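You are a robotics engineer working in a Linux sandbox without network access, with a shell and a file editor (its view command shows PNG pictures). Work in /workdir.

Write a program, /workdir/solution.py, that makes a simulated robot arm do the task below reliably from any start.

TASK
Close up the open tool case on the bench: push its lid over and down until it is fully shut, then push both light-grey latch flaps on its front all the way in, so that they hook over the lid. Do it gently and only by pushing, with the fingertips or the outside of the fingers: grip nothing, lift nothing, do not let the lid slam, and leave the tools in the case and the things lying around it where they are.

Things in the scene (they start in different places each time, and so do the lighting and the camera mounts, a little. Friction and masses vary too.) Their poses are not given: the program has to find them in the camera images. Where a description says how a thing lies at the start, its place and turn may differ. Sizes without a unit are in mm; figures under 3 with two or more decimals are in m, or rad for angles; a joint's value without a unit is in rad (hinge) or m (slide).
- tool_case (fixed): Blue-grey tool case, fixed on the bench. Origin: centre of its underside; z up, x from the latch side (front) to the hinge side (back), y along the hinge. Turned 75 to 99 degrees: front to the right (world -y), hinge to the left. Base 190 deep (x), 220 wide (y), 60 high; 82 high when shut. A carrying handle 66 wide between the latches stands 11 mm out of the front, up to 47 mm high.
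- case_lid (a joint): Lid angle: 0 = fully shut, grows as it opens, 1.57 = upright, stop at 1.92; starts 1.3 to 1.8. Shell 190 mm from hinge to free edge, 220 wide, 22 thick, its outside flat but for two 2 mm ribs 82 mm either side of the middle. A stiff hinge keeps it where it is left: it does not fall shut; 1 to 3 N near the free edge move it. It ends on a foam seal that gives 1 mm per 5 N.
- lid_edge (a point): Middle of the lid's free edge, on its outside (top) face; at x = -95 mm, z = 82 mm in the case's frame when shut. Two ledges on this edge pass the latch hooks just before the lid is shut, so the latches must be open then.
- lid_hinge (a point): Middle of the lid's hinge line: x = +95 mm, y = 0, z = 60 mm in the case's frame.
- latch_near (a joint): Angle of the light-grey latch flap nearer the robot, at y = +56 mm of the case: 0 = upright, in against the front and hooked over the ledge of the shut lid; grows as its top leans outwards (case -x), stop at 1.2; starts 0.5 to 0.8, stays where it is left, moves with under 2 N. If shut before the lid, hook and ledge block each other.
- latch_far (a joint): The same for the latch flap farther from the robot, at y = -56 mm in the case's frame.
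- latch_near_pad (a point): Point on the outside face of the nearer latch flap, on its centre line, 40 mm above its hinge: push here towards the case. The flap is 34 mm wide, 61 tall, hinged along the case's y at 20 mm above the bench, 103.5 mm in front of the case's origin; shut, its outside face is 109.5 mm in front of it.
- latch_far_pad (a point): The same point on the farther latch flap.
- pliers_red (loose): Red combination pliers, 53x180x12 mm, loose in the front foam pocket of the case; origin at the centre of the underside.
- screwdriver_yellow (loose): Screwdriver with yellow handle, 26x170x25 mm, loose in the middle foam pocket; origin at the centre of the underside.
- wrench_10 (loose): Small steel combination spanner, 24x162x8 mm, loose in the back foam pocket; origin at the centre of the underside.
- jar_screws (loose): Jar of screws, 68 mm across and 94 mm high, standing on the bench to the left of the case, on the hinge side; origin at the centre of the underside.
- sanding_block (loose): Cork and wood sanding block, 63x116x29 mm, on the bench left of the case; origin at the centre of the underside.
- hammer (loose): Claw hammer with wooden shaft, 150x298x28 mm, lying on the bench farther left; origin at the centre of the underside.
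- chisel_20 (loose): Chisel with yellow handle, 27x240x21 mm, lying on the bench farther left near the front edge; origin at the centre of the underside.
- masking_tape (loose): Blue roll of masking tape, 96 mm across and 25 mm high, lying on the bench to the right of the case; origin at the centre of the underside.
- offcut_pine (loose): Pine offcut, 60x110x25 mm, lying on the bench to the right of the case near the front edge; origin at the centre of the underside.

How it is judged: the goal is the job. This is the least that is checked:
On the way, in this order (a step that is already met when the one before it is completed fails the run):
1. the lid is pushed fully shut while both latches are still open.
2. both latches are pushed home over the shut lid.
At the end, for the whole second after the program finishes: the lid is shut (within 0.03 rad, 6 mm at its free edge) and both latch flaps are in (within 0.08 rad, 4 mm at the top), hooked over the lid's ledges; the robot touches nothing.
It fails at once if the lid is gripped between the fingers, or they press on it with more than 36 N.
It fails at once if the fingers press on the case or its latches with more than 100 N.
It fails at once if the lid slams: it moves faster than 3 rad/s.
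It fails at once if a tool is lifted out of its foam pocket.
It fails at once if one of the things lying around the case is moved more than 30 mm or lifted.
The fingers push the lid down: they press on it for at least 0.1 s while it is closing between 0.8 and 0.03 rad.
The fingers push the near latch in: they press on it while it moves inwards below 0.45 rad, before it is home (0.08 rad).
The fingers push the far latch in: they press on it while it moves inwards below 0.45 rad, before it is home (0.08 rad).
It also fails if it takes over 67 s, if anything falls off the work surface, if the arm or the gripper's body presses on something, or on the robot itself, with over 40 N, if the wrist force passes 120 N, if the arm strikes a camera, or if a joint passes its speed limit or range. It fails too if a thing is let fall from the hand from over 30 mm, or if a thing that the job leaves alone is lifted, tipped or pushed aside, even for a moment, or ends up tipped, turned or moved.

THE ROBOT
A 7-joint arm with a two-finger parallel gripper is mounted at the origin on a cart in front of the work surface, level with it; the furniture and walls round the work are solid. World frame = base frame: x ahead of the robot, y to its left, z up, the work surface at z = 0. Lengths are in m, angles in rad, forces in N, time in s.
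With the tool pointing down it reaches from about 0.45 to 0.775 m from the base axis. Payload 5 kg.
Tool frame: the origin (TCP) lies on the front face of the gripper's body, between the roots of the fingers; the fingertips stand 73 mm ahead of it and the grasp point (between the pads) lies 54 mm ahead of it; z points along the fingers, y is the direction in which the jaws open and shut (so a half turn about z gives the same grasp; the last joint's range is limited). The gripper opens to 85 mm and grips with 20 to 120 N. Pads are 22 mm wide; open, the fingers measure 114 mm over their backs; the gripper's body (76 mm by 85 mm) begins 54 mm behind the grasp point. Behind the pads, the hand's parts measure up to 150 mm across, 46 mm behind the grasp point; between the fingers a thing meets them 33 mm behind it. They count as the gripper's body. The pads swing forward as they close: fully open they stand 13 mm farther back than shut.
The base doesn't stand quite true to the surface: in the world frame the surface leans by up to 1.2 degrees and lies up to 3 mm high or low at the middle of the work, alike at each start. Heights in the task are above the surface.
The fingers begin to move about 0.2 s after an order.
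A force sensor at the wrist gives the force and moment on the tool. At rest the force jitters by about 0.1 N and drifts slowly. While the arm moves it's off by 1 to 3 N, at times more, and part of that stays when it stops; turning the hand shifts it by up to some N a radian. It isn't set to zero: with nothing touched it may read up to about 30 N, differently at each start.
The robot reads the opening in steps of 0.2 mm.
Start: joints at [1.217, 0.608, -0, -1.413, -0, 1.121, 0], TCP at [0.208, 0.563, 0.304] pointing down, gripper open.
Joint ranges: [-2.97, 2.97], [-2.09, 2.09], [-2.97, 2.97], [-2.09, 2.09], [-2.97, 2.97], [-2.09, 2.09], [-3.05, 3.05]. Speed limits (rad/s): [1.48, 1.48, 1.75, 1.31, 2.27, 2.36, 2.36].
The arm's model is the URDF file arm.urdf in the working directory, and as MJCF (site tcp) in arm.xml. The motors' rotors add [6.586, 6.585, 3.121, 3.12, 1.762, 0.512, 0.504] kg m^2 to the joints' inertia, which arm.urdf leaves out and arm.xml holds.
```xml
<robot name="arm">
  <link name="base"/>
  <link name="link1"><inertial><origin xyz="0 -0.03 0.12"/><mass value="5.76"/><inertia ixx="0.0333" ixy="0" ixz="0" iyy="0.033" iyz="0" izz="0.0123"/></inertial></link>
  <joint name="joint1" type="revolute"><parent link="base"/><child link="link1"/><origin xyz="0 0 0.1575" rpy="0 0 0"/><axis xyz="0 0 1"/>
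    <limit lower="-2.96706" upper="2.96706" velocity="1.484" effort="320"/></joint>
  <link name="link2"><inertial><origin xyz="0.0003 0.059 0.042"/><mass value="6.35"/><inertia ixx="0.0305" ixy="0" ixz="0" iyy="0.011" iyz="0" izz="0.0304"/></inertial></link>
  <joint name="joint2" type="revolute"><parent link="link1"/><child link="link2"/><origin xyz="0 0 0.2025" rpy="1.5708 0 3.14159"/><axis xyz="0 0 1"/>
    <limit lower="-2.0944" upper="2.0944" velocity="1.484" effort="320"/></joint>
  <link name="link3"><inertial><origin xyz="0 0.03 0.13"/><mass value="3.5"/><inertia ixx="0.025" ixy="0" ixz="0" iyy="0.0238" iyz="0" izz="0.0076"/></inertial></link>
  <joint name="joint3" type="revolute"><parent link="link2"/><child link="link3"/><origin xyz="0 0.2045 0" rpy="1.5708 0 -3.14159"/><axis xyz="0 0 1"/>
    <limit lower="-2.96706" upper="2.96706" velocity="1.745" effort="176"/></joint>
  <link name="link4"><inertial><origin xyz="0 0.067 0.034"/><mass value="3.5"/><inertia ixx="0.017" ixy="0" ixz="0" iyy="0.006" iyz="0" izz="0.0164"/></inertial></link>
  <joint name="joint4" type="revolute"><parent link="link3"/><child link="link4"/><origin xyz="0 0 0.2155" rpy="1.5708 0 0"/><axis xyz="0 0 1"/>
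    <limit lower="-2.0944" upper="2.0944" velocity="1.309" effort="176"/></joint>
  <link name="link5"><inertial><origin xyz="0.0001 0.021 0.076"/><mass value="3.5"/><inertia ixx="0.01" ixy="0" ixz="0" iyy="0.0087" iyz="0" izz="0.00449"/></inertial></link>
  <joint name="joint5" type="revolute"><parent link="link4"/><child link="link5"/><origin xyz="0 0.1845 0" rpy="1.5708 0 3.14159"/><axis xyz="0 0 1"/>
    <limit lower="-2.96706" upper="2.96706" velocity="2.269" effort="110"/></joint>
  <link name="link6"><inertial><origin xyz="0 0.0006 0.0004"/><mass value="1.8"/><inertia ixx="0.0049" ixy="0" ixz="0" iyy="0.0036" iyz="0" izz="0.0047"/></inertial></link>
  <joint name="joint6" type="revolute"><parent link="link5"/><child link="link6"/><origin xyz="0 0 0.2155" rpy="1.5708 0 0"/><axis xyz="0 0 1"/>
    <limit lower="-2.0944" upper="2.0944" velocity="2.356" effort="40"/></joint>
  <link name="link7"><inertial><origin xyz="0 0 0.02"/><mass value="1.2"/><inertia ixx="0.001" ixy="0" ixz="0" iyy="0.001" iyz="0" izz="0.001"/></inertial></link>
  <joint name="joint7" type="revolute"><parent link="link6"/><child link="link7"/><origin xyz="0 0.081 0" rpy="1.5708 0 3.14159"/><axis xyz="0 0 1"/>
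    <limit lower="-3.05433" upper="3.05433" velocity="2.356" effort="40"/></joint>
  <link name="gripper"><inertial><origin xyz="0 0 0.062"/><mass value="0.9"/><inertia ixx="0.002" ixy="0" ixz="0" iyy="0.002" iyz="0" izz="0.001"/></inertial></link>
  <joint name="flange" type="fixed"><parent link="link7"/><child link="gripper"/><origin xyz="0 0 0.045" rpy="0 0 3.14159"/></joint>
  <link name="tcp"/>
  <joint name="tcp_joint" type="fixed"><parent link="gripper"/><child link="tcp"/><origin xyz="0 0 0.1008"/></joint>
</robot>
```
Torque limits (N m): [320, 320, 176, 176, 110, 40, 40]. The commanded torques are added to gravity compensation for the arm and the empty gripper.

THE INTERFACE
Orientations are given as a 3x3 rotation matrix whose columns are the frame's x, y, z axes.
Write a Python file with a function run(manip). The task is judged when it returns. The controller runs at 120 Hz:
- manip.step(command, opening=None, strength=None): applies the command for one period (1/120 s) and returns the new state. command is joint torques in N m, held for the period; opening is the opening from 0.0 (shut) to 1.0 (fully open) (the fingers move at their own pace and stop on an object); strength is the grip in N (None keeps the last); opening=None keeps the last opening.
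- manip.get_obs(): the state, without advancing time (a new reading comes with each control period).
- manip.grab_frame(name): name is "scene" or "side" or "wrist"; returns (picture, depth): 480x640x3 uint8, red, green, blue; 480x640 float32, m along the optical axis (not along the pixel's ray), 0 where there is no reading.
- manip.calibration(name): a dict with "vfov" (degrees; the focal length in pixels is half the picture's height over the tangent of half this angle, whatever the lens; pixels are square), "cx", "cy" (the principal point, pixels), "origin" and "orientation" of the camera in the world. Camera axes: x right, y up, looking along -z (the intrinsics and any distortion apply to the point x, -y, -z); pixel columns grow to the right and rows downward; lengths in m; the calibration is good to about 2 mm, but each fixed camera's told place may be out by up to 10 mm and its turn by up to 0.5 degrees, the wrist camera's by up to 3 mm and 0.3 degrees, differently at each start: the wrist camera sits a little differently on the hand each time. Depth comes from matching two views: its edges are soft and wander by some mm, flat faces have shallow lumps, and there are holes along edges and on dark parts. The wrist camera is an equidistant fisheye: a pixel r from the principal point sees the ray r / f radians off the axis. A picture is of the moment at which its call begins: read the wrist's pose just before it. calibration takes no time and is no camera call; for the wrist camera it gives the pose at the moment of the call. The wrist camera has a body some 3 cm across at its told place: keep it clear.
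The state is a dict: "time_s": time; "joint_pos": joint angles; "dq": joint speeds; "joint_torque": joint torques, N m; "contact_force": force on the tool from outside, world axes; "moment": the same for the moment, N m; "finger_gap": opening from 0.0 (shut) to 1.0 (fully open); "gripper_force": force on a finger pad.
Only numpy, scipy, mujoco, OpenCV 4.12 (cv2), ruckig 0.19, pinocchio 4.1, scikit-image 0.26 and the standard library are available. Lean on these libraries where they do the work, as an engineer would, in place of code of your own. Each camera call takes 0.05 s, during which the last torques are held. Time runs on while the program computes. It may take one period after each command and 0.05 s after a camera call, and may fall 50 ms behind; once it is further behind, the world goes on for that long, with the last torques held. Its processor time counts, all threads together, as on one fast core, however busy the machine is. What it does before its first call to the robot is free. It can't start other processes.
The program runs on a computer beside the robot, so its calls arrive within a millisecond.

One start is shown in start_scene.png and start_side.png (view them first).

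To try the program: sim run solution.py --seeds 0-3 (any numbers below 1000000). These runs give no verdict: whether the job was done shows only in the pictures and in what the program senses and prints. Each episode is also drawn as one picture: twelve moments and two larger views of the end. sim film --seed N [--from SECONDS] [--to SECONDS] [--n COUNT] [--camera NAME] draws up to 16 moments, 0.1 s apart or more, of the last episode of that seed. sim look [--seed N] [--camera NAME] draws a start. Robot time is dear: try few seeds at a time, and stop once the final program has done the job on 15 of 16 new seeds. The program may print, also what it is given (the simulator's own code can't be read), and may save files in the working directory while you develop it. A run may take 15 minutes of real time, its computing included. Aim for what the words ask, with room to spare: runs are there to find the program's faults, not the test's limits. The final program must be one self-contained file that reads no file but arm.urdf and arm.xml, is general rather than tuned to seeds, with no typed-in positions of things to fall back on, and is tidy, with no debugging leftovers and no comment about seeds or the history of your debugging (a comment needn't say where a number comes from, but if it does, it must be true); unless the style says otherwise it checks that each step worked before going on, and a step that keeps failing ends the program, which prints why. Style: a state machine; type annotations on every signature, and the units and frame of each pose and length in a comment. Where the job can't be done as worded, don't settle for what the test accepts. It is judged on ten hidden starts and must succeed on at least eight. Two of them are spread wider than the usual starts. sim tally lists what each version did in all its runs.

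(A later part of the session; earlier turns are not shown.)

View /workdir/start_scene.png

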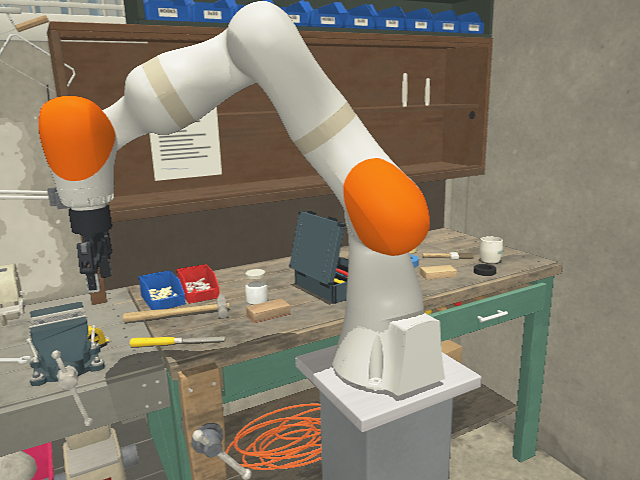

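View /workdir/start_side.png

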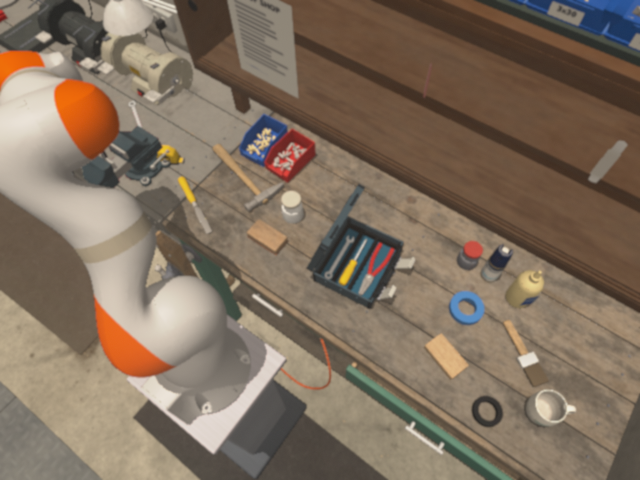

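```bash
cd /workdir; cat > solution.py <<'E'
"""Shut the tool case's lid and push both latches home, with the closed fingertips.

The side camera finds the case and what stands around it; the wrist camera measures
the case from close by, before and after every push. Each push ends on a force.

Units are m, rad, N and s throughout. Frames:
  world  the robot's base: x ahead, y left, z up.
  case   centre of the case's underside: x from latches to hinge, y along the hinge, z up.
  tip    the tool's axes, with the origin between the ends of the closed fingers.
"""
from __future__ import annotations

from collections import Counter
from dataclasses import dataclass, replace
from enum import Enum, auto
from itertools import product
from typing import Any, Callable, Sequence

import cv2
import mujoco
import numpy as np
import ruckig
from scipy import ndimage
from scipy.interpolate import CubicSpline
from scipy.optimize import least_squares
from scipy.spatial import cKDTree
from scipy.spatial.transform import Rotation

Array = np.ndarray

# The case, m, in the case frame.
HALF_DEPTH = 0.095
HALF_WIDTH = 0.110
BASE_HEIGHT = 0.060
WALL_THICKNESS = 0.008
LID_LENGTH = 0.190
LID_THICKNESS = 0.022
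SHUT_HEIGHT = BASE_HEIGHT + LID_THICKNESS
OPEN_HEIGHT = 0.270                             # no part of the open case is higher
LID_HINGE = np.array([HALF_DEPTH, 0.0, BASE_HEIGHT])
LATCH_Y = {"near": 0.056, "far": -0.056}        # in the order in which they are pushed
FLAP_HINGE_X, FLAP_HINGE_Z = -0.1035, 0.020
FLAP_LENGTH = 0.061
FLAP_FACE = 0.006                               # from a flap's hinge to its outside face
FLAP_PAD = 0.040                                # from a flap's hinge up to where it is pushed

# The robot.
PERIOD = 1 / 120                                # s
SPEED_LIMITS = np.array([1.48, 1.48, 1.75, 1.31, 2.27, 2.36, 2.36])     # rad/s
BANDWIDTH = 28.0                                # rad/s, of the joint servo
FINGER_LENGTH = 0.073                           # m, TCP to fingertips
PAD_HALF_WIDTH = 0.011                          # m, along the tool's x
GRIP = 60.0                                     # N, holds the fingers together
HAND_SPHERES = np.array([                       # centre (m, tip frame) and radius (m)
    [0.0, 0.0, -0.030, 0.025],                  # fingers
    [0.0, 0.045, -0.070, 0.032],                # knuckles
    [0.0, -0.045, -0.070, 0.032],
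    [0.0, 0.0, -0.115, 0.058],                  # gripper body
    [0.085, -0.008, -0.143, 0.030],             # wrist camera
    [0.0, 0.0, -0.200, 0.060],                  # flange
    [0.0, 0.0, -0.300, 0.090],                  # wrist
])

# How the job is done.
TRAVEL_SPEED = 0.35                             # m/s
APPROACH_SPEED = 0.12                           # m/s
LID_SPEED = 0.08                                # m/s
FLAP_SPEED = 0.03                               # m/s
PRESS_SPEED = 0.008                             # m/s
BUMP_FORCE = 15.0                               # N, stops a move that should meet little or nothing
LID_FORCE = 16.0                                # N, seats the lid on its seal
FLAP_FORCE = 10.0                               # N, seats a flap
LID_PUSH_RADIUS = 0.165                         # m from the hinge, along the lid
LID_SHUT = 0.025                                # rad, largest measured angle taken as shut
FLAP_HOME = 0.07                                # rad, largest measured angle taken as home
FLAP_OPEN = 0.25                                # rad, smallest at which the lid may be pushed
WANTED_CLEARANCE, LEAST_CLEARANCE = 0.035, 0.010        # m, hand to surroundings
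MAX_ATTEMPTS = 3
LAST_START = 54.0                               # s, no push begins later


class StepFailed(Exception):
    """A step did not have the effect it should."""


# ---------------------------------------------------------------------------- geometry

@dataclass(frozen=True)
class Pose:
    """A frame in the world: origin in m, and its axes as the columns of a matrix."""
    origin: Array
    axes: Array

    def to_world(self, points: Array) -> Array:
        return points @ self.axes.T + self.origin

    def to_local(self, points: Array) -> Array:
        return (points - self.origin) @ self.axes

    def shifted(self, offset: Array) -> Pose:
        """The same axes, moved by offset (m, world)."""
        return Pose(self.origin + offset, self.axes)

    def backed_off(self, distance: float) -> Pose:
        """The same axes, moved back by distance (m) along the frame's own z."""
        return self.shifted(-distance * self.axes[:, 2])


def straight_line(start: Pose, end: Pose, count: int = 12) -> list[Pose]:
    """Evenly spaced poses (world) from start to end, both included."""
    turn = Rotation.from_matrix(end.axes @ start.axes.T).as_rotvec()
    return [Pose(start.origin + s * (end.origin - start.origin),
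                 Rotation.from_rotvec(s * turn).as_matrix() @ start.axes)
            for s in np.linspace(0.0, 1.0, count)]


def hinged_axes(angle: float) -> Array:
    """Axes (case frame) of the lid at this angle: x towards its hinge, z out of its top."""
    c, s = np.cos(angle), np.sin(angle)
    return np.array([[c, 0.0, s], [0.0, 1.0, 0.0], [-s, 0.0, c]])


def hand_pose(case: Pose, point: Array, tilt: float, lean: float, edge: int = 0) -> Pose:
    """Tip pose (world) that puts the fingertips at point (m, case frame).

    The hand points down with its camera on the hinge side. A positive tilt swings the wrist
    to the hinge side, a positive lean swings it to the case's +y, towards the robot.
    edge picks the part of the tips: +1 the edge on the camera's side, -1 the other, 0 the middle.
    """
    axes = Rotation.from_euler("yx", [tilt, -lean]).as_matrix() @ np.diag([1.0, -1.0, -1.0])
    return Pose(case.to_world(point - edge * PAD_HALF_WIDTH * axes[:, 0]), case.axes @ axes)


# -------------------------------------------------------------------------- perception

@dataclass(frozen=True)
class Case:
    """The case as measured: its frame in the world, and its joint angles in rad."""
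    pose: Pose
    lid: float
    flaps: dict[str, float]


def point_cloud(calibration: dict[str, Any], depth: Array, fisheye: bool) -> Array:
    """Points (m, world) of a depth picture, without those smeared across depth jumps."""
    focal = depth.shape[0] / 2 / np.tan(np.radians(calibration["vfov"]) / 2)
    kernel = np.ones((3, 3), np.uint8)
    jump = cv2.dilate(depth, kernel) - cv2.erode(np.where(depth > 0, depth, np.inf), kernel)
    rows, cols = np.nonzero((depth > 0) & (depth < 2.2) & (jump < 0.04 * depth))
    x, y = (cols - calibration["cx"]) / focal, (rows - calibration["cy"]) / focal
    if fisheye:
        off_axis = np.maximum(np.hypot(x, y), 1e-9)
        stretch = np.tan(off_axis) / off_axis
        x, y = x * stretch, y * stretch
    in_camera = np.column_stack([x, -y, -np.ones_like(x)]) * depth[rows, cols, None]
    return Pose(calibration["origin"], calibration["orientation"]).to_world(in_camera)


def thinned(points: Array, count: int) -> Array:
    """An even sample of at most count points."""
    return points[np.linspace(0, len(points) - 1, min(count, len(points))).astype(int)]


def fit_bench(points: Array) -> Pose:
    """The world frame moved and tipped onto the bench's top, from points (m, world)."""
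    reach = np.hypot(points[:, 0], points[:, 1])
    flat = thinned(points[(abs(points[:, 2]) < 0.04) & (points[:, 0] > 0.25) & (reach < 0.85)], 3000)
    if len(flat) < 300:
        raise StepFailed("the bench is not in view")
    design = np.column_stack([flat[:, :2], np.ones(len(flat))])
    plane = np.array([0.0, 0.0, np.median(flat[:, 2])])
    for band in (0.015, 0.008, 0.005, 0.003, 0.003):
        near = abs(design @ plane - flat[:, 2]) < band
        plane = np.linalg.lstsq(design[near], flat[near, 2], rcond=None)[0]
    tip = Rotation.align_vectors([[-plane[0], -plane[1], 1.0]], [[0.0, 0.0, 1.0]])[0]
    return Pose(np.array([0.0, 0.0, plane[2]]), tip.as_matrix())


def placed_on(bench: Pose, x: float, y: float, yaw: float) -> Pose:
    """The frame (world) that stands at x, y (m, bench frame), turned by yaw."""
    c, s = np.cos(yaw), np.sin(yaw)
    turn = np.array([[c, -s, 0.0], [s, c, 0.0], [0.0, 0.0, 1.0]])
    return Pose(bench.to_world(np.array([x, y, 0.0])), bench.axes @ turn)


def box_distance(points: Array, low: Sequence[float], high: Sequence[float]) -> Array:
    """Signed distance (m, negative inside) of points to the box with these corners."""
    beyond = np.maximum(np.subtract(low, points), np.subtract(points, high))
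    return np.linalg.norm(np.maximum(beyond, 0.0), axis=1) + np.minimum(beyond.max(axis=1), 0.0)


def case_distance(points: Array, lid: float) -> Array:
    """Distance (m) of points (m, case frame) to the lid or to the walls of the base."""
    to_lid = box_distance((points - LID_HINGE) @ hinged_axes(lid),
                          (-LID_LENGTH, -HALF_WIDTH, 0.0), (0.0, HALF_WIDTH, LID_THICKNESS))
    outward = np.maximum(abs(points[:, 0]) - HALF_DEPTH, abs(points[:, 1]) - HALF_WIDTH)
    to_walls = np.hypot(outward + WALL_THICKNESS / 2, np.maximum(points[:, 2] - BASE_HEIGHT, 0.0))
    return np.minimum(abs(to_lid), to_walls)


def fit_case(points: Array, bench: Pose, guess: Array, noise: float) -> tuple[Array, float]:
    """Fit x, y (m, bench frame), yaw and lid angle to points (m, world) with this noise (m).

    Returns them with the share of the points that the fitted case explains.
    """
    def misfit(values: Array) -> Array:
        return case_distance(placed_on(bench, *values[:3]).to_local(points), values[3])

    fit = least_squares(misfit, guess, loss="cauchy", f_scale=noise,
                        x_scale=[0.01, 0.01, 0.1, 0.1], max_nfev=30)
    return fit.x, float(np.mean(fit.fun < 2 * noise))


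def case_points(points: Array, case: Pose, margin: float) -> Array:
    """A sample of the points (m, world) within margin (m) of where the rim or lid can be."""
    x, y, z = case.to_local(points).T
    inside = ((x > -HALF_DEPTH - margin) & (x < HALF_DEPTH + margin + 0.45 * (z - BASE_HEIGHT))
              & (abs(y) < HALF_WIDTH + margin) & (z > 0.042) & (z < OPEN_HEIGHT))
    rim = z < SHUT_HEIGHT + 0.01
    return np.vstack([thinned(points[inside & rim], 900), thinned(points[inside & ~rim], 900)])


def raised_edges(points: Array) -> list[tuple[Array, float]]:
    """Middle (m, bench frame) and case yaw of all that could be the top of an open lid.

    points are in m, in the bench frame.
    """
    cell = 0.01
    top = points[(points[:, 2] > 0.2) & (points[:, 2] < OPEN_HEIGHT) & (points[:, 0] > 0.2)
                 & (np.hypot(points[:, 0], points[:, 1]) < 0.85), :2]
    if len(top) == 0:
        return []
    cells = tuple(((top - top.min(axis=0)) / cell).astype(int).T)
    counts = np.zeros(np.max(cells, axis=1) + 1)
    np.add.at(counts, cells, 1)
    labels, count = ndimage.label(ndimage.binary_dilation(counts >= 2), np.ones((3, 3)))
    edges = []
    for label in range(1, count + 1):
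        blob = top[labels[cells] == label]
        along = np.linalg.eigh(np.cov(blob.T))[1][:, 1]
        along = along * np.sign(along[0])
        if 0.6 < np.ptp(blob @ along) / (2 * HALF_WIDTH) < 1.5 and along[0] > 0.75:
            edges.append((blob.mean(axis=0), np.arctan2(along[1], along[0]) + np.pi / 2))
    return edges


def find_case(points: Array) -> Case:
    """Search points (m, world) of the whole bench for the open case."""
    bench = fit_bench(points)
    fits = []
    for middle, yaw in raised_edges(bench.to_local(points)):
        back = np.array([np.cos(yaw), np.sin(yaw)])
        sample = case_points(points, placed_on(bench, *(middle - HALF_DEPTH * back), yaw), 0.06)
        for lid in (1.3, 1.55, 1.8):
            top = LID_HINGE + hinged_axes(lid) @ [-0.9 * LID_LENGTH, 0.0, LID_THICKNESS / 2]
            fits.append(fit_case(sample, bench, np.r_[middle - top[0] * back, yaw, lid], 0.005))
    values, share = max(fits, key=lambda fit: fit[1], default=(None, 0.0))
    if share < 0.5:
        raise StepFailed("no open case is in view")
    return Case(placed_on(bench, *values[:3]), values[3], {})


def flap_angle(points: Array, name: str) -> float:
    """A latch's angle, from how far out the top of its flap stands in points (m, case frame)."""
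    x, y, z = (points - [FLAP_HINGE_X, LATCH_Y[name], FLAP_HINGE_Z]).T
    radius = np.hypot(x, z)
    top = (abs(y) < 0.010) & (abs(radius - FLAP_LENGTH) < 0.006) & (z > 0.015) & (x < 0.005)
    if top.sum() < 10:
        raise StepFailed(f"the {name} latch is not in view")
    return float(np.percentile(np.arctan2(-x[top], z[top]), 95) - FLAP_FACE / FLAP_LENGTH)


def measure_case(points: Array, guess: Case) -> Case:
    """Refine the case's frame and lid angle on points (m, world) seen from close by."""
    bench = fit_bench(points)
    origin, back = bench.to_local(guess.pose.origin), guess.pose.axes[:, 0] @ bench.axes
    values = np.array([origin[0], origin[1], np.arctan2(back[1], back[0]), guess.lid])
    for margin, noise in ((0.03, 0.006), (0.008, 0.003)):
        sample = case_points(points, placed_on(bench, *values[:3]), margin)
        if len(sample) < 500:
            raise StepFailed("the case is not in the wrist camera's view")
        values, share = fit_case(sample, bench, values, noise)
    if share < 0.6:
        raise StepFailed(f"only {share:.0%} of what the wrist camera sees fits the case")
    return Case(placed_on(bench, *values[:3]), values[3], {})


class Surroundings:
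    """What the hand must keep clear of, kept relative to the case.

    That way a better measure of the case also takes out the side camera's error.
    """

    def __init__(self, points: Array, case: Pose) -> None:
        """points (m, world) and case must come from the same picture."""
        local = case.to_local(points)
        off_case = box_distance(local, (-0.17, -0.13, 0.0), (0.18, 0.13, OPEN_HEIGHT)) > 0
        standing = (local[:, 2] > 0.04) & (local[:, 2] < 0.2) & (points[:, 0] > 0.25)
        self.clutter = cKDTree(thinned(local[off_case & standing], 20000))      # m, case frame
        # The wall cabinet's glass front gives no depth, so it counts as a wall from its nearest edge.
        overhead = points[(local[:, 2] > OPEN_HEIGHT) & (points[:, 0] > case.origin[0])
                          & (abs(local[:, 0]) < 0.5), 0]
        nearest = np.percentile(overhead, 1) if len(overhead) > 100 else np.inf
        self.wall_ahead = nearest - case.origin[0]      # m, along world x from the case's origin

    def clearance(self, case: Pose, path: Sequence[Pose]) -> float:
        """Least distance (m) from the hand to the surroundings over these tip poses (world)."""
        centres = np.vstack([pose.to_world(HAND_SPHERES[:, :3]) for pose in path])
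        to_clutter = self.clutter.query(case.to_local(centres), distance_upper_bound=0.2)[0]
        to_wall = np.hypot(np.maximum(case.origin[0] + self.wall_ahead - centres[:, 0], 0.0),
                           np.maximum(OPEN_HEIGHT - centres[:, 2], 0.0))
        return float(np.min(np.minimum(to_clutter, to_wall) - np.tile(HAND_SPHERES[:, 3], len(path))))


# ------------------------------------------------------------------------------ motion

class Arm:
    """Kinematics, and a computed-torque servo that follows paths until it meets a force."""

    def __init__(self, manip: Any, model: mujoco.MjModel) -> None:
        self.manip = manip
        self.model = model
        self.model.opt.gravity[:] = 0.0         # the robot compensates gravity itself
        self.data = mujoco.MjData(model)
        self.state = manip.get_obs()
        self.target = self.state["joint_pos"].copy()    # rad
        self.force = self.state["contact_force"].copy()  # N, world, smoothed
        self.force_zero = self.force.copy()

    def tip_at(self, joints: Array) -> Pose:
        """Tip pose (world) at these joint angles."""
        self.data.qpos[:] = joints
        mujoco.mj_kinematics(self.model, self.data)
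        mujoco.mj_comPos(self.model, self.data)
        tcp = self.data.site("tcp")
        return Pose(tcp.xpos.copy(), tcp.xmat.reshape(3, 3).copy()).backed_off(-FINGER_LENGTH)

    def tip(self) -> Pose:
        """Tip pose (world) that the servo is holding."""
        return self.tip_at(self.target)

    def solve(self, path: Sequence[Pose], margin: float) -> Array | None:
        """Joint angles for each tip pose (world), margin (rad) inside the ranges, or None.

        The third joint is left alone, which keeps the elbow up.
        """
        joints, solved = self.target.copy(), []
        jacobian = np.zeros((6, 7))
        for goal in path:
            for _ in range(40):
                tip = self.tip_at(joints)
                error = np.r_[goal.origin - tip.origin,
                              Rotation.from_matrix(goal.axes @ tip.axes.T).as_rotvec()]
                if np.linalg.norm(error) < 1e-6:
                    break
                mujoco.mj_jac(self.model, self.data, jacobian[:3], jacobian[3:], tip.origin,
                              self.model.site("tcp").bodyid[0])
                jacobian[:, 2] = 0.0
                change = jacobian.T @ np.linalg.solve(jacobian @ jacobian.T + 1e-6 * np.eye(6), error)
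                joints = joints + change / max(1.0, abs(change).max() / 0.3)
            else:
                return None
            elbow_bent = joints[3] < -4 * margin
            if not elbow_bent or np.any(abs(joints) > self.model.jnt_range[:, 1] - margin):
                return None
            solved.append(joints)
        return np.array(solved)

    def command(self, torque: Array) -> None:
        """Apply torque (N m) for one period, with the fingers shut."""
        self.state = self.manip.step(torque, 0.0, GRIP)
        self.force += 0.4 * (self.state["contact_force"] - self.force)

    def servo(self, speed: Array | float = 0.0, acceleration: Array | float = 0.0) -> None:
        """Track the target for one period, given its speed (rad/s) and acceleration (rad/s^2)."""
        self.state = self.manip.get_obs()
        self.tip_at(self.state["joint_pos"])
        self.data.qvel[:] = self.state["dq"]
        self.data.qacc[:] = (acceleration + 1.8 * BANDWIDTH * (speed - self.data.qvel)
                             + BANDWIDTH ** 2 * (self.target - self.data.qpos))
        torque = np.zeros(7)
        mujoco.mj_comVel(self.model, self.data)
        mujoco.mj_rne(self.model, self.data, 1, torque)
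        self.command(torque + self.model.dof_armature * self.data.qacc)

    def hold(self, duration: float) -> None:
        for _ in range(round(duration / PERIOD)):
            self.servo()

    def rest(self) -> None:
        """Settle in free air, zero the force, and leave no torque on while the program computes."""
        self.hold(0.2)
        self.force_zero = self.force.copy()
        self.command(np.zeros(7))

    def follow(self, path: Sequence[Pose], speed: float, stop_force: float) -> bool:
        """Follow tip poses (world), which begin where the tip is, at up to speed (m/s).

        Returns True if a force of stop_force (N) ended the move early.
        """
        joints = self.solve(path, margin=0.02)
        if joints is None:
            raise StepFailed("a move is out of the arm's reach")
        knots = np.linspace(0.0, 1.0, len(path))
        spline = CubicSpline(knots, joints)
        length = np.linalg.norm(np.diff([pose.origin for pose in path], axis=0), axis=1).sum()
        duration = max(length / speed, np.max(abs(spline(knots, 1)) / (0.55 * SPEED_LIMITS)), 0.1)
        ramp = np.clip(length / duration / 0.7, 0.15, 0.5)      # s to reach full speed
        limits = ruckig.InputParameter(1)
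        limits.current_position, limits.target_position = [0.0], [1.0]
        limits.max_velocity = [1 / duration]
        limits.max_acceleration = [1 / duration / ramp]
        limits.max_jerk = [3 / duration / ramp ** 2]
        timing = ruckig.Trajectory(1)
        ruckig.Ruckig(1).calculate(limits, timing)
        for time in np.arange(0.0, timing.duration + PERIOD, PERIOD):
            (s,), (rate,), (change,) = timing.at_time(min(time, timing.duration))
            self.target = spline(s)
            self.servo(spline(s, 1) * rate, spline(s, 2) * rate ** 2 + spline(s, 1) * change)
            if np.linalg.norm(self.force - self.force_zero) > stop_force:
                self.hold(0.25)
                return True
        self.hold(0.05)
        return False

    def move(self, goal: Pose, speed: float) -> None:
        """Move the tip straight to goal (world) at up to speed (m/s), through free air."""
        if self.follow(straight_line(self.tip(), goal), speed, BUMP_FORCE):
            raise StepFailed("the hand met something on its way")

    def press(self, travel: Array, force: float) -> bool:
        """Creep by up to travel (m, world); returns True if force (N) was reached."""
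        start = self.tip()
        return self.follow(straight_line(start, start.shifted(travel), 4), PRESS_SPEED, force)

    def withdraw(self, offset: Array) -> None:
        """Move by offset (m, world) away from whatever the tips are pressing on."""
        start = self.tip()
        limit = np.linalg.norm(self.force - self.force_zero) + BUMP_FORCE
        if self.follow(straight_line(start, start.shifted(offset), 4), APPROACH_SPEED, limit):
            raise StepFailed("the hand met something while drawing back")


# ----------------------------------------------------------------------------- the job

class State(Enum):
    FIND_CASE = auto()
    MEASURE_OPEN_CASE = auto()
    SHUT_LID = auto()
    INSPECT = auto()
    PUSH_NEAR_LATCH = auto()
    PUSH_FAR_LATCH = auto()
    DONE = auto()
    FAILED = auto()


class Job:
    """The state machine. Each state's method does its work and returns the next state."""
    case: Case
    surroundings: Surroundings

    def __init__(self, manip: Any, model: mujoco.MjModel) -> None:
        self.manip = manip
        self.arm = Arm(manip, model)
        self.way_out: list[Pose] = []           # tip poses (world) that lead clear of the case

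    def look(self, camera: str) -> Array:
        """Points (m, world) that a camera sees, with the arm at rest."""
        self.arm.rest()
        calibration = self.manip.calibration(camera)
        _, depth = self.manip.grab_frame(camera)
        return point_cloud(calibration, depth, fisheye=camera == "wrist")

    def plan(self, build: Callable[[float, float], list[Pose]], tilts: Sequence[float]) -> list[Pose]:
        """The tip poses (world) of build(tilt, lean) that are in reach and keep the hand clear.

        Earlier tilts and smaller leans are preferred.
        """
        options = []
        for (rank, tilt), lean in product(enumerate(tilts), np.linspace(-0.24, 0.48, 10)):
            path = build(tilt, lean)
            lacking = max(WANTED_CLEARANCE - self.surroundings.clearance(self.case.pose, path), 0.0)
            if lacking <= WANTED_CLEARANCE - LEAST_CLEARANCE:
                options.append((100 * lacking + abs(lean) + 0.2 * rank, path))
        for _, path in sorted(options, key=lambda option: option[0]):
            if self.arm.solve(path, margin=0.1) is not None:
                return path
        raise StepFailed("no way of holding the hand is both in reach and clear of the surroundings")

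    def view_from(self, point: Array, tilts: Sequence[float]) -> Array:
        """Points (m, world) that the wrist camera sees with the tips at point (m, case frame)."""
        pose, = self.plan(lambda tilt, lean: [hand_pose(self.case.pose, point, tilt, lean)], tilts)
        self.arm.move(pose, TRAVEL_SPEED)
        return self.look("wrist")

    def rise_to(self, height: float) -> None:
        """Take the tips straight up to height (m, case frame), unless they are there already."""
        tip = self.arm.tip()
        rise = height - self.case.pose.to_local(tip.origin)[2]
        if rise > 0.005:
            self.arm.move(tip.shifted(rise * self.case.pose.axes[:, 2]), TRAVEL_SPEED)

    def find_case(self) -> State:
        points = self.look("side")
        self.case = find_case(points)
        self.surroundings = Surroundings(points, self.case.pose)
        return State.MEASURE_OPEN_CASE

    def measure_open_case(self) -> State:
        viewpoint = np.array([-0.06, 0.0, OPEN_HEIGHT + 0.07])      # m, case frame
        self.rise_to(viewpoint[2])
        self.case = measure_case(self.view_from(viewpoint, (-0.4, -0.3, -0.2)), self.case)
        if self.arm.state["finger_gap"] > 0.05:
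            raise StepFailed("the fingers have not shut")
        return State.SHUT_LID

    def shut_lid(self) -> State:
        """Come down behind the lid, sweep it along its arc, and press it onto the seal."""
        frame, up = self.case.pose, self.case.pose.axes[:, 2]
        nearly_shut = 0.09                      # rad
        touch = np.array([-LID_PUSH_RADIUS, 0.0, LID_THICKNESS])    # m, lid frame

        def build(tilt_share: float, lean: float) -> list[Pose]:
            arc = [hand_pose(frame, LID_HINGE + hinged_axes(angle) @ touch, tilt_share * angle, lean, -1)
                   for angle in np.linspace(max(self.case.lid, 0.0) + 0.15, nearly_shut, 12)]
            return [arc[0].backed_off(0.12), *arc, arc[-1].shifted(-0.025 * up)]

        above, *arc, _ = self.plan(build, (0.35, 0.28))
        self.rise_to(frame.to_local(above.origin)[2])
        self.arm.move(above, TRAVEL_SPEED)
        self.arm.move(arc[0], APPROACH_SPEED)
        self.arm.rest()
        blocked = self.arm.follow(arc, LID_SPEED, BUMP_FORCE)
        if blocked:
            self.arm.withdraw(-0.05 * self.arm.tip().axes[:, 2])
            raise StepFailed("the lid was blocked on its way down")
        self.arm.withdraw(0.003 * up)
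        self.arm.rest()
        seated = self.arm.press(-(nearly_shut * LID_PUSH_RADIUS + 0.018) * up, LID_FORCE)
        self.arm.withdraw(0.05 * up)
        if not seated:
            raise StepFailed("the lid's seal was not felt")
        self.case = replace(self.case, lid=0.0)
        return State.INSPECT

    def inspect(self) -> State:
        """Measure the lid and both latches from above the front, and choose what is left to do."""
        points = self.view_from(np.array([-0.17, 0.0, 0.2]), (-0.5, -0.4, -0.3))
        case = measure_case(points, self.case)
        local = case.pose.to_local(points)
        self.case = replace(case, flaps={name: flap_angle(local, name) for name in LATCH_Y})
        flaps = self.case.flaps
        print(f"{self.arm.state['time_s']:.1f} s: lid {case.lid:.3f}, "
              f"near latch {flaps['near']:.3f}, far latch {flaps['far']:.3f} rad")
        if case.lid > LID_SHUT:
            if min(flaps.values()) < FLAP_OPEN:
                raise StepFailed("the lid is not shut, and a latch is in its way")
            return State.SHUT_LID
        if flaps["near"] > FLAP_HOME:
            return State.PUSH_NEAR_LATCH
        if flaps["far"] > FLAP_HOME:
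            return State.PUSH_FAR_LATCH
        return State.DONE

    def push_latch(self, name: str) -> State:
        """Come down in front of a flap, swing it upright, and press it home."""
        frame, inward = self.case.pose, self.case.pose.axes[:, 0]
        short = 0.007                           # m before home, where the pressing begins
        # m, case frame: in front of and below the top of the flap, then just short of home.
        start = np.array([FLAP_HINGE_X - FLAP_LENGTH * np.sin(max(self.case.flaps[name], 0.0)) - 0.018,
                          LATCH_Y[name], 0.048])
        end = np.array([FLAP_HINGE_X - FLAP_FACE - short, LATCH_Y[name], FLAP_HINGE_Z + FLAP_PAD])

        def build(tilt: float, lean: float) -> list[Pose]:
            first, last = (hand_pose(frame, point, tilt, lean, +1) for point in (start, end))
            return [first.shifted(0.08 * frame.axes[:, 2]), first, last]

        above, first, last = self.plan(build, (-0.5, -0.4, -0.3))
        self.arm.move(above, TRAVEL_SPEED)
        self.arm.move(first, APPROACH_SPEED)
        self.arm.rest()
        seated = (self.arm.follow(straight_line(first, last), FLAP_SPEED, FLAP_FORCE)
                  or self.arm.press((short + 0.010) * inward, FLAP_FORCE))
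        self.arm.withdraw(-0.02 * inward)
        self.arm.move(above, TRAVEL_SPEED)
        if not seated:
            raise StepFailed(f"the {name} latch's stop was not felt")
        return State.INSPECT

    def run(self) -> None:
        steps: dict[State, Callable[[], State]] = {
            State.FIND_CASE: self.find_case,
            State.MEASURE_OPEN_CASE: self.measure_open_case,
            State.SHUT_LID: self.shut_lid,
            State.INSPECT: self.inspect,
            State.PUSH_NEAR_LATCH: lambda: self.push_latch("near"),
            State.PUSH_FAR_LATCH: lambda: self.push_latch("far"),
        }
        state = State.FIND_CASE
        while state not in (State.DONE, State.FAILED):
            try:
                state = steps[state]()
            except StepFailed as failure:
                print(state.name, failure)
                state = State.FAILED
        self.arm.rest()
        print(state.name)


MODEL = mujoco.MjModel.from_xml_path("arm.xml")


def run(manip: Any) -> None:
    Job(manip, MODEL).run()
E
cat > off1.py <<'E'
from solution import *
import pickle,glob,time
np.set_printoptions(precision=4,suppress=True,linewidth=150)
def show(n,c): print(n,c.pose.origin,round(np.degrees(np.arctan2(c.pose.axes[1,0],c.pose.axes[0,0])),2),round(c.lid,3),c.pose.axes[:2,2])
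def sect(P,c):
    L=c.pose.to_local(P);im=np.zeros((600,1400,3),np.uint8)
    m=(abs(L[:,1])<.09);p=L[m]
    i=((.28-p[:,2])*2000).astype(int);j=((p[:,0]+.2)*2000).astype(int);k=(i>=0)&(i<600)&(j>=0)&(j<800);im[i[k],j[k]]=255
    m=(abs(L[:,0])<.08);p=L[m]
    i=((.28-p[:,2])*2000).astype(int);j=((p[:,1]+.15)*2000).astype(int);k=(i>=0)&(i<600)&(j>=0)&(j<600);im[i[k],j[k]+800]=255
    for pts in [np.array([[-.095,0,0],[-.095,0,.06],[.095,0,.06],[.095,0,0]]),LID_HINGE+np.array([[0,0,0],[-.19,0,0],[-.19,0,.022],[0,0,.022]])@hinged_axes(c.lid).T]:
        cv2.polylines(im,[np.c_[(pts[:,0]+.2)*2000,(.28-pts[:,2])*2000].astype(np.int32)],True,(0,0,255))
    cv2.rectangle(im,(880,440),(1320,560),(0,0,255))
    return im
if __name__=='__main__':
  ims=[]
  for f in sorted(glob.glob('data/p[01]*')):
    d=pickle.load(open(f,'rb'));t=time.process_time()
    P=point_cloud(d['side'][0],d['side'][2],False);c=find_case(P);S=Surroundings(P,c.pose)
    show('side',c);print(time.process_time()-t,'wall',S.wall_ahead+c.pose.origin[0],S.clutter.n)
    for w in ['w1','w2']:
        if w in d:
            t=time.process_time();Q=point_cloud(d[w][0],d[w][2],True);k=measure_case(Q,c);show(w,k);print(time.process_time()-t)
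            if w=='w1': ims.append(np.hstack([sect(P,c),sect(Q,k)]))
  cv2.imwrite('pics/a.png',np.vstack(ims))
E
OMP_NUM_THREADS=1 python off1.py
```

View /workdir/pics/a.png

```text
side [ 0.4531 -0.1673  0.004 ] 78.82 1.344 [ 0.0049 -0.0069]
0.19379945100000007 wall 0.6436576106504369 13331
side [ 0.4554 -0.2882 -0.0131] 76.51 1.757 [ 0.0052 -0.0117]
0.15489215600000006 wall 0.6437956492050143 13368
side [ 0.4524 -0.2276 -0.0003] 88.05 1.475 [ 0.0006 -0.0006]
0.16841186799999996 wall 0.6490384360310595 12639
w1 [ 0.4476 -0.222   0.0016] 89.17 1.454 [ 0.0075 -0.0074]
0.10565251200000003
w2 [ 0.4475 -0.2217  0.0015] 88.99 1.465 [ 0.0074 -0.0071]
0.09509423699999986
side [ 0.4796 -0.106  -0.0008] 78.46 1.791 [ 0.006 -0.011]
0.16356629499999986 wall 0.6420460446656675 12865
w1 [ 0.4845 -0.1063 -0.0012] 77.65 1.792 [ 0.0059 -0.008 ]
0.08740832799999998
w2 [ 0.4845 -0.1055 -0.0005] 77.62 1.798 [ 0.0046 -0.0076]
0.07949593199999994
```

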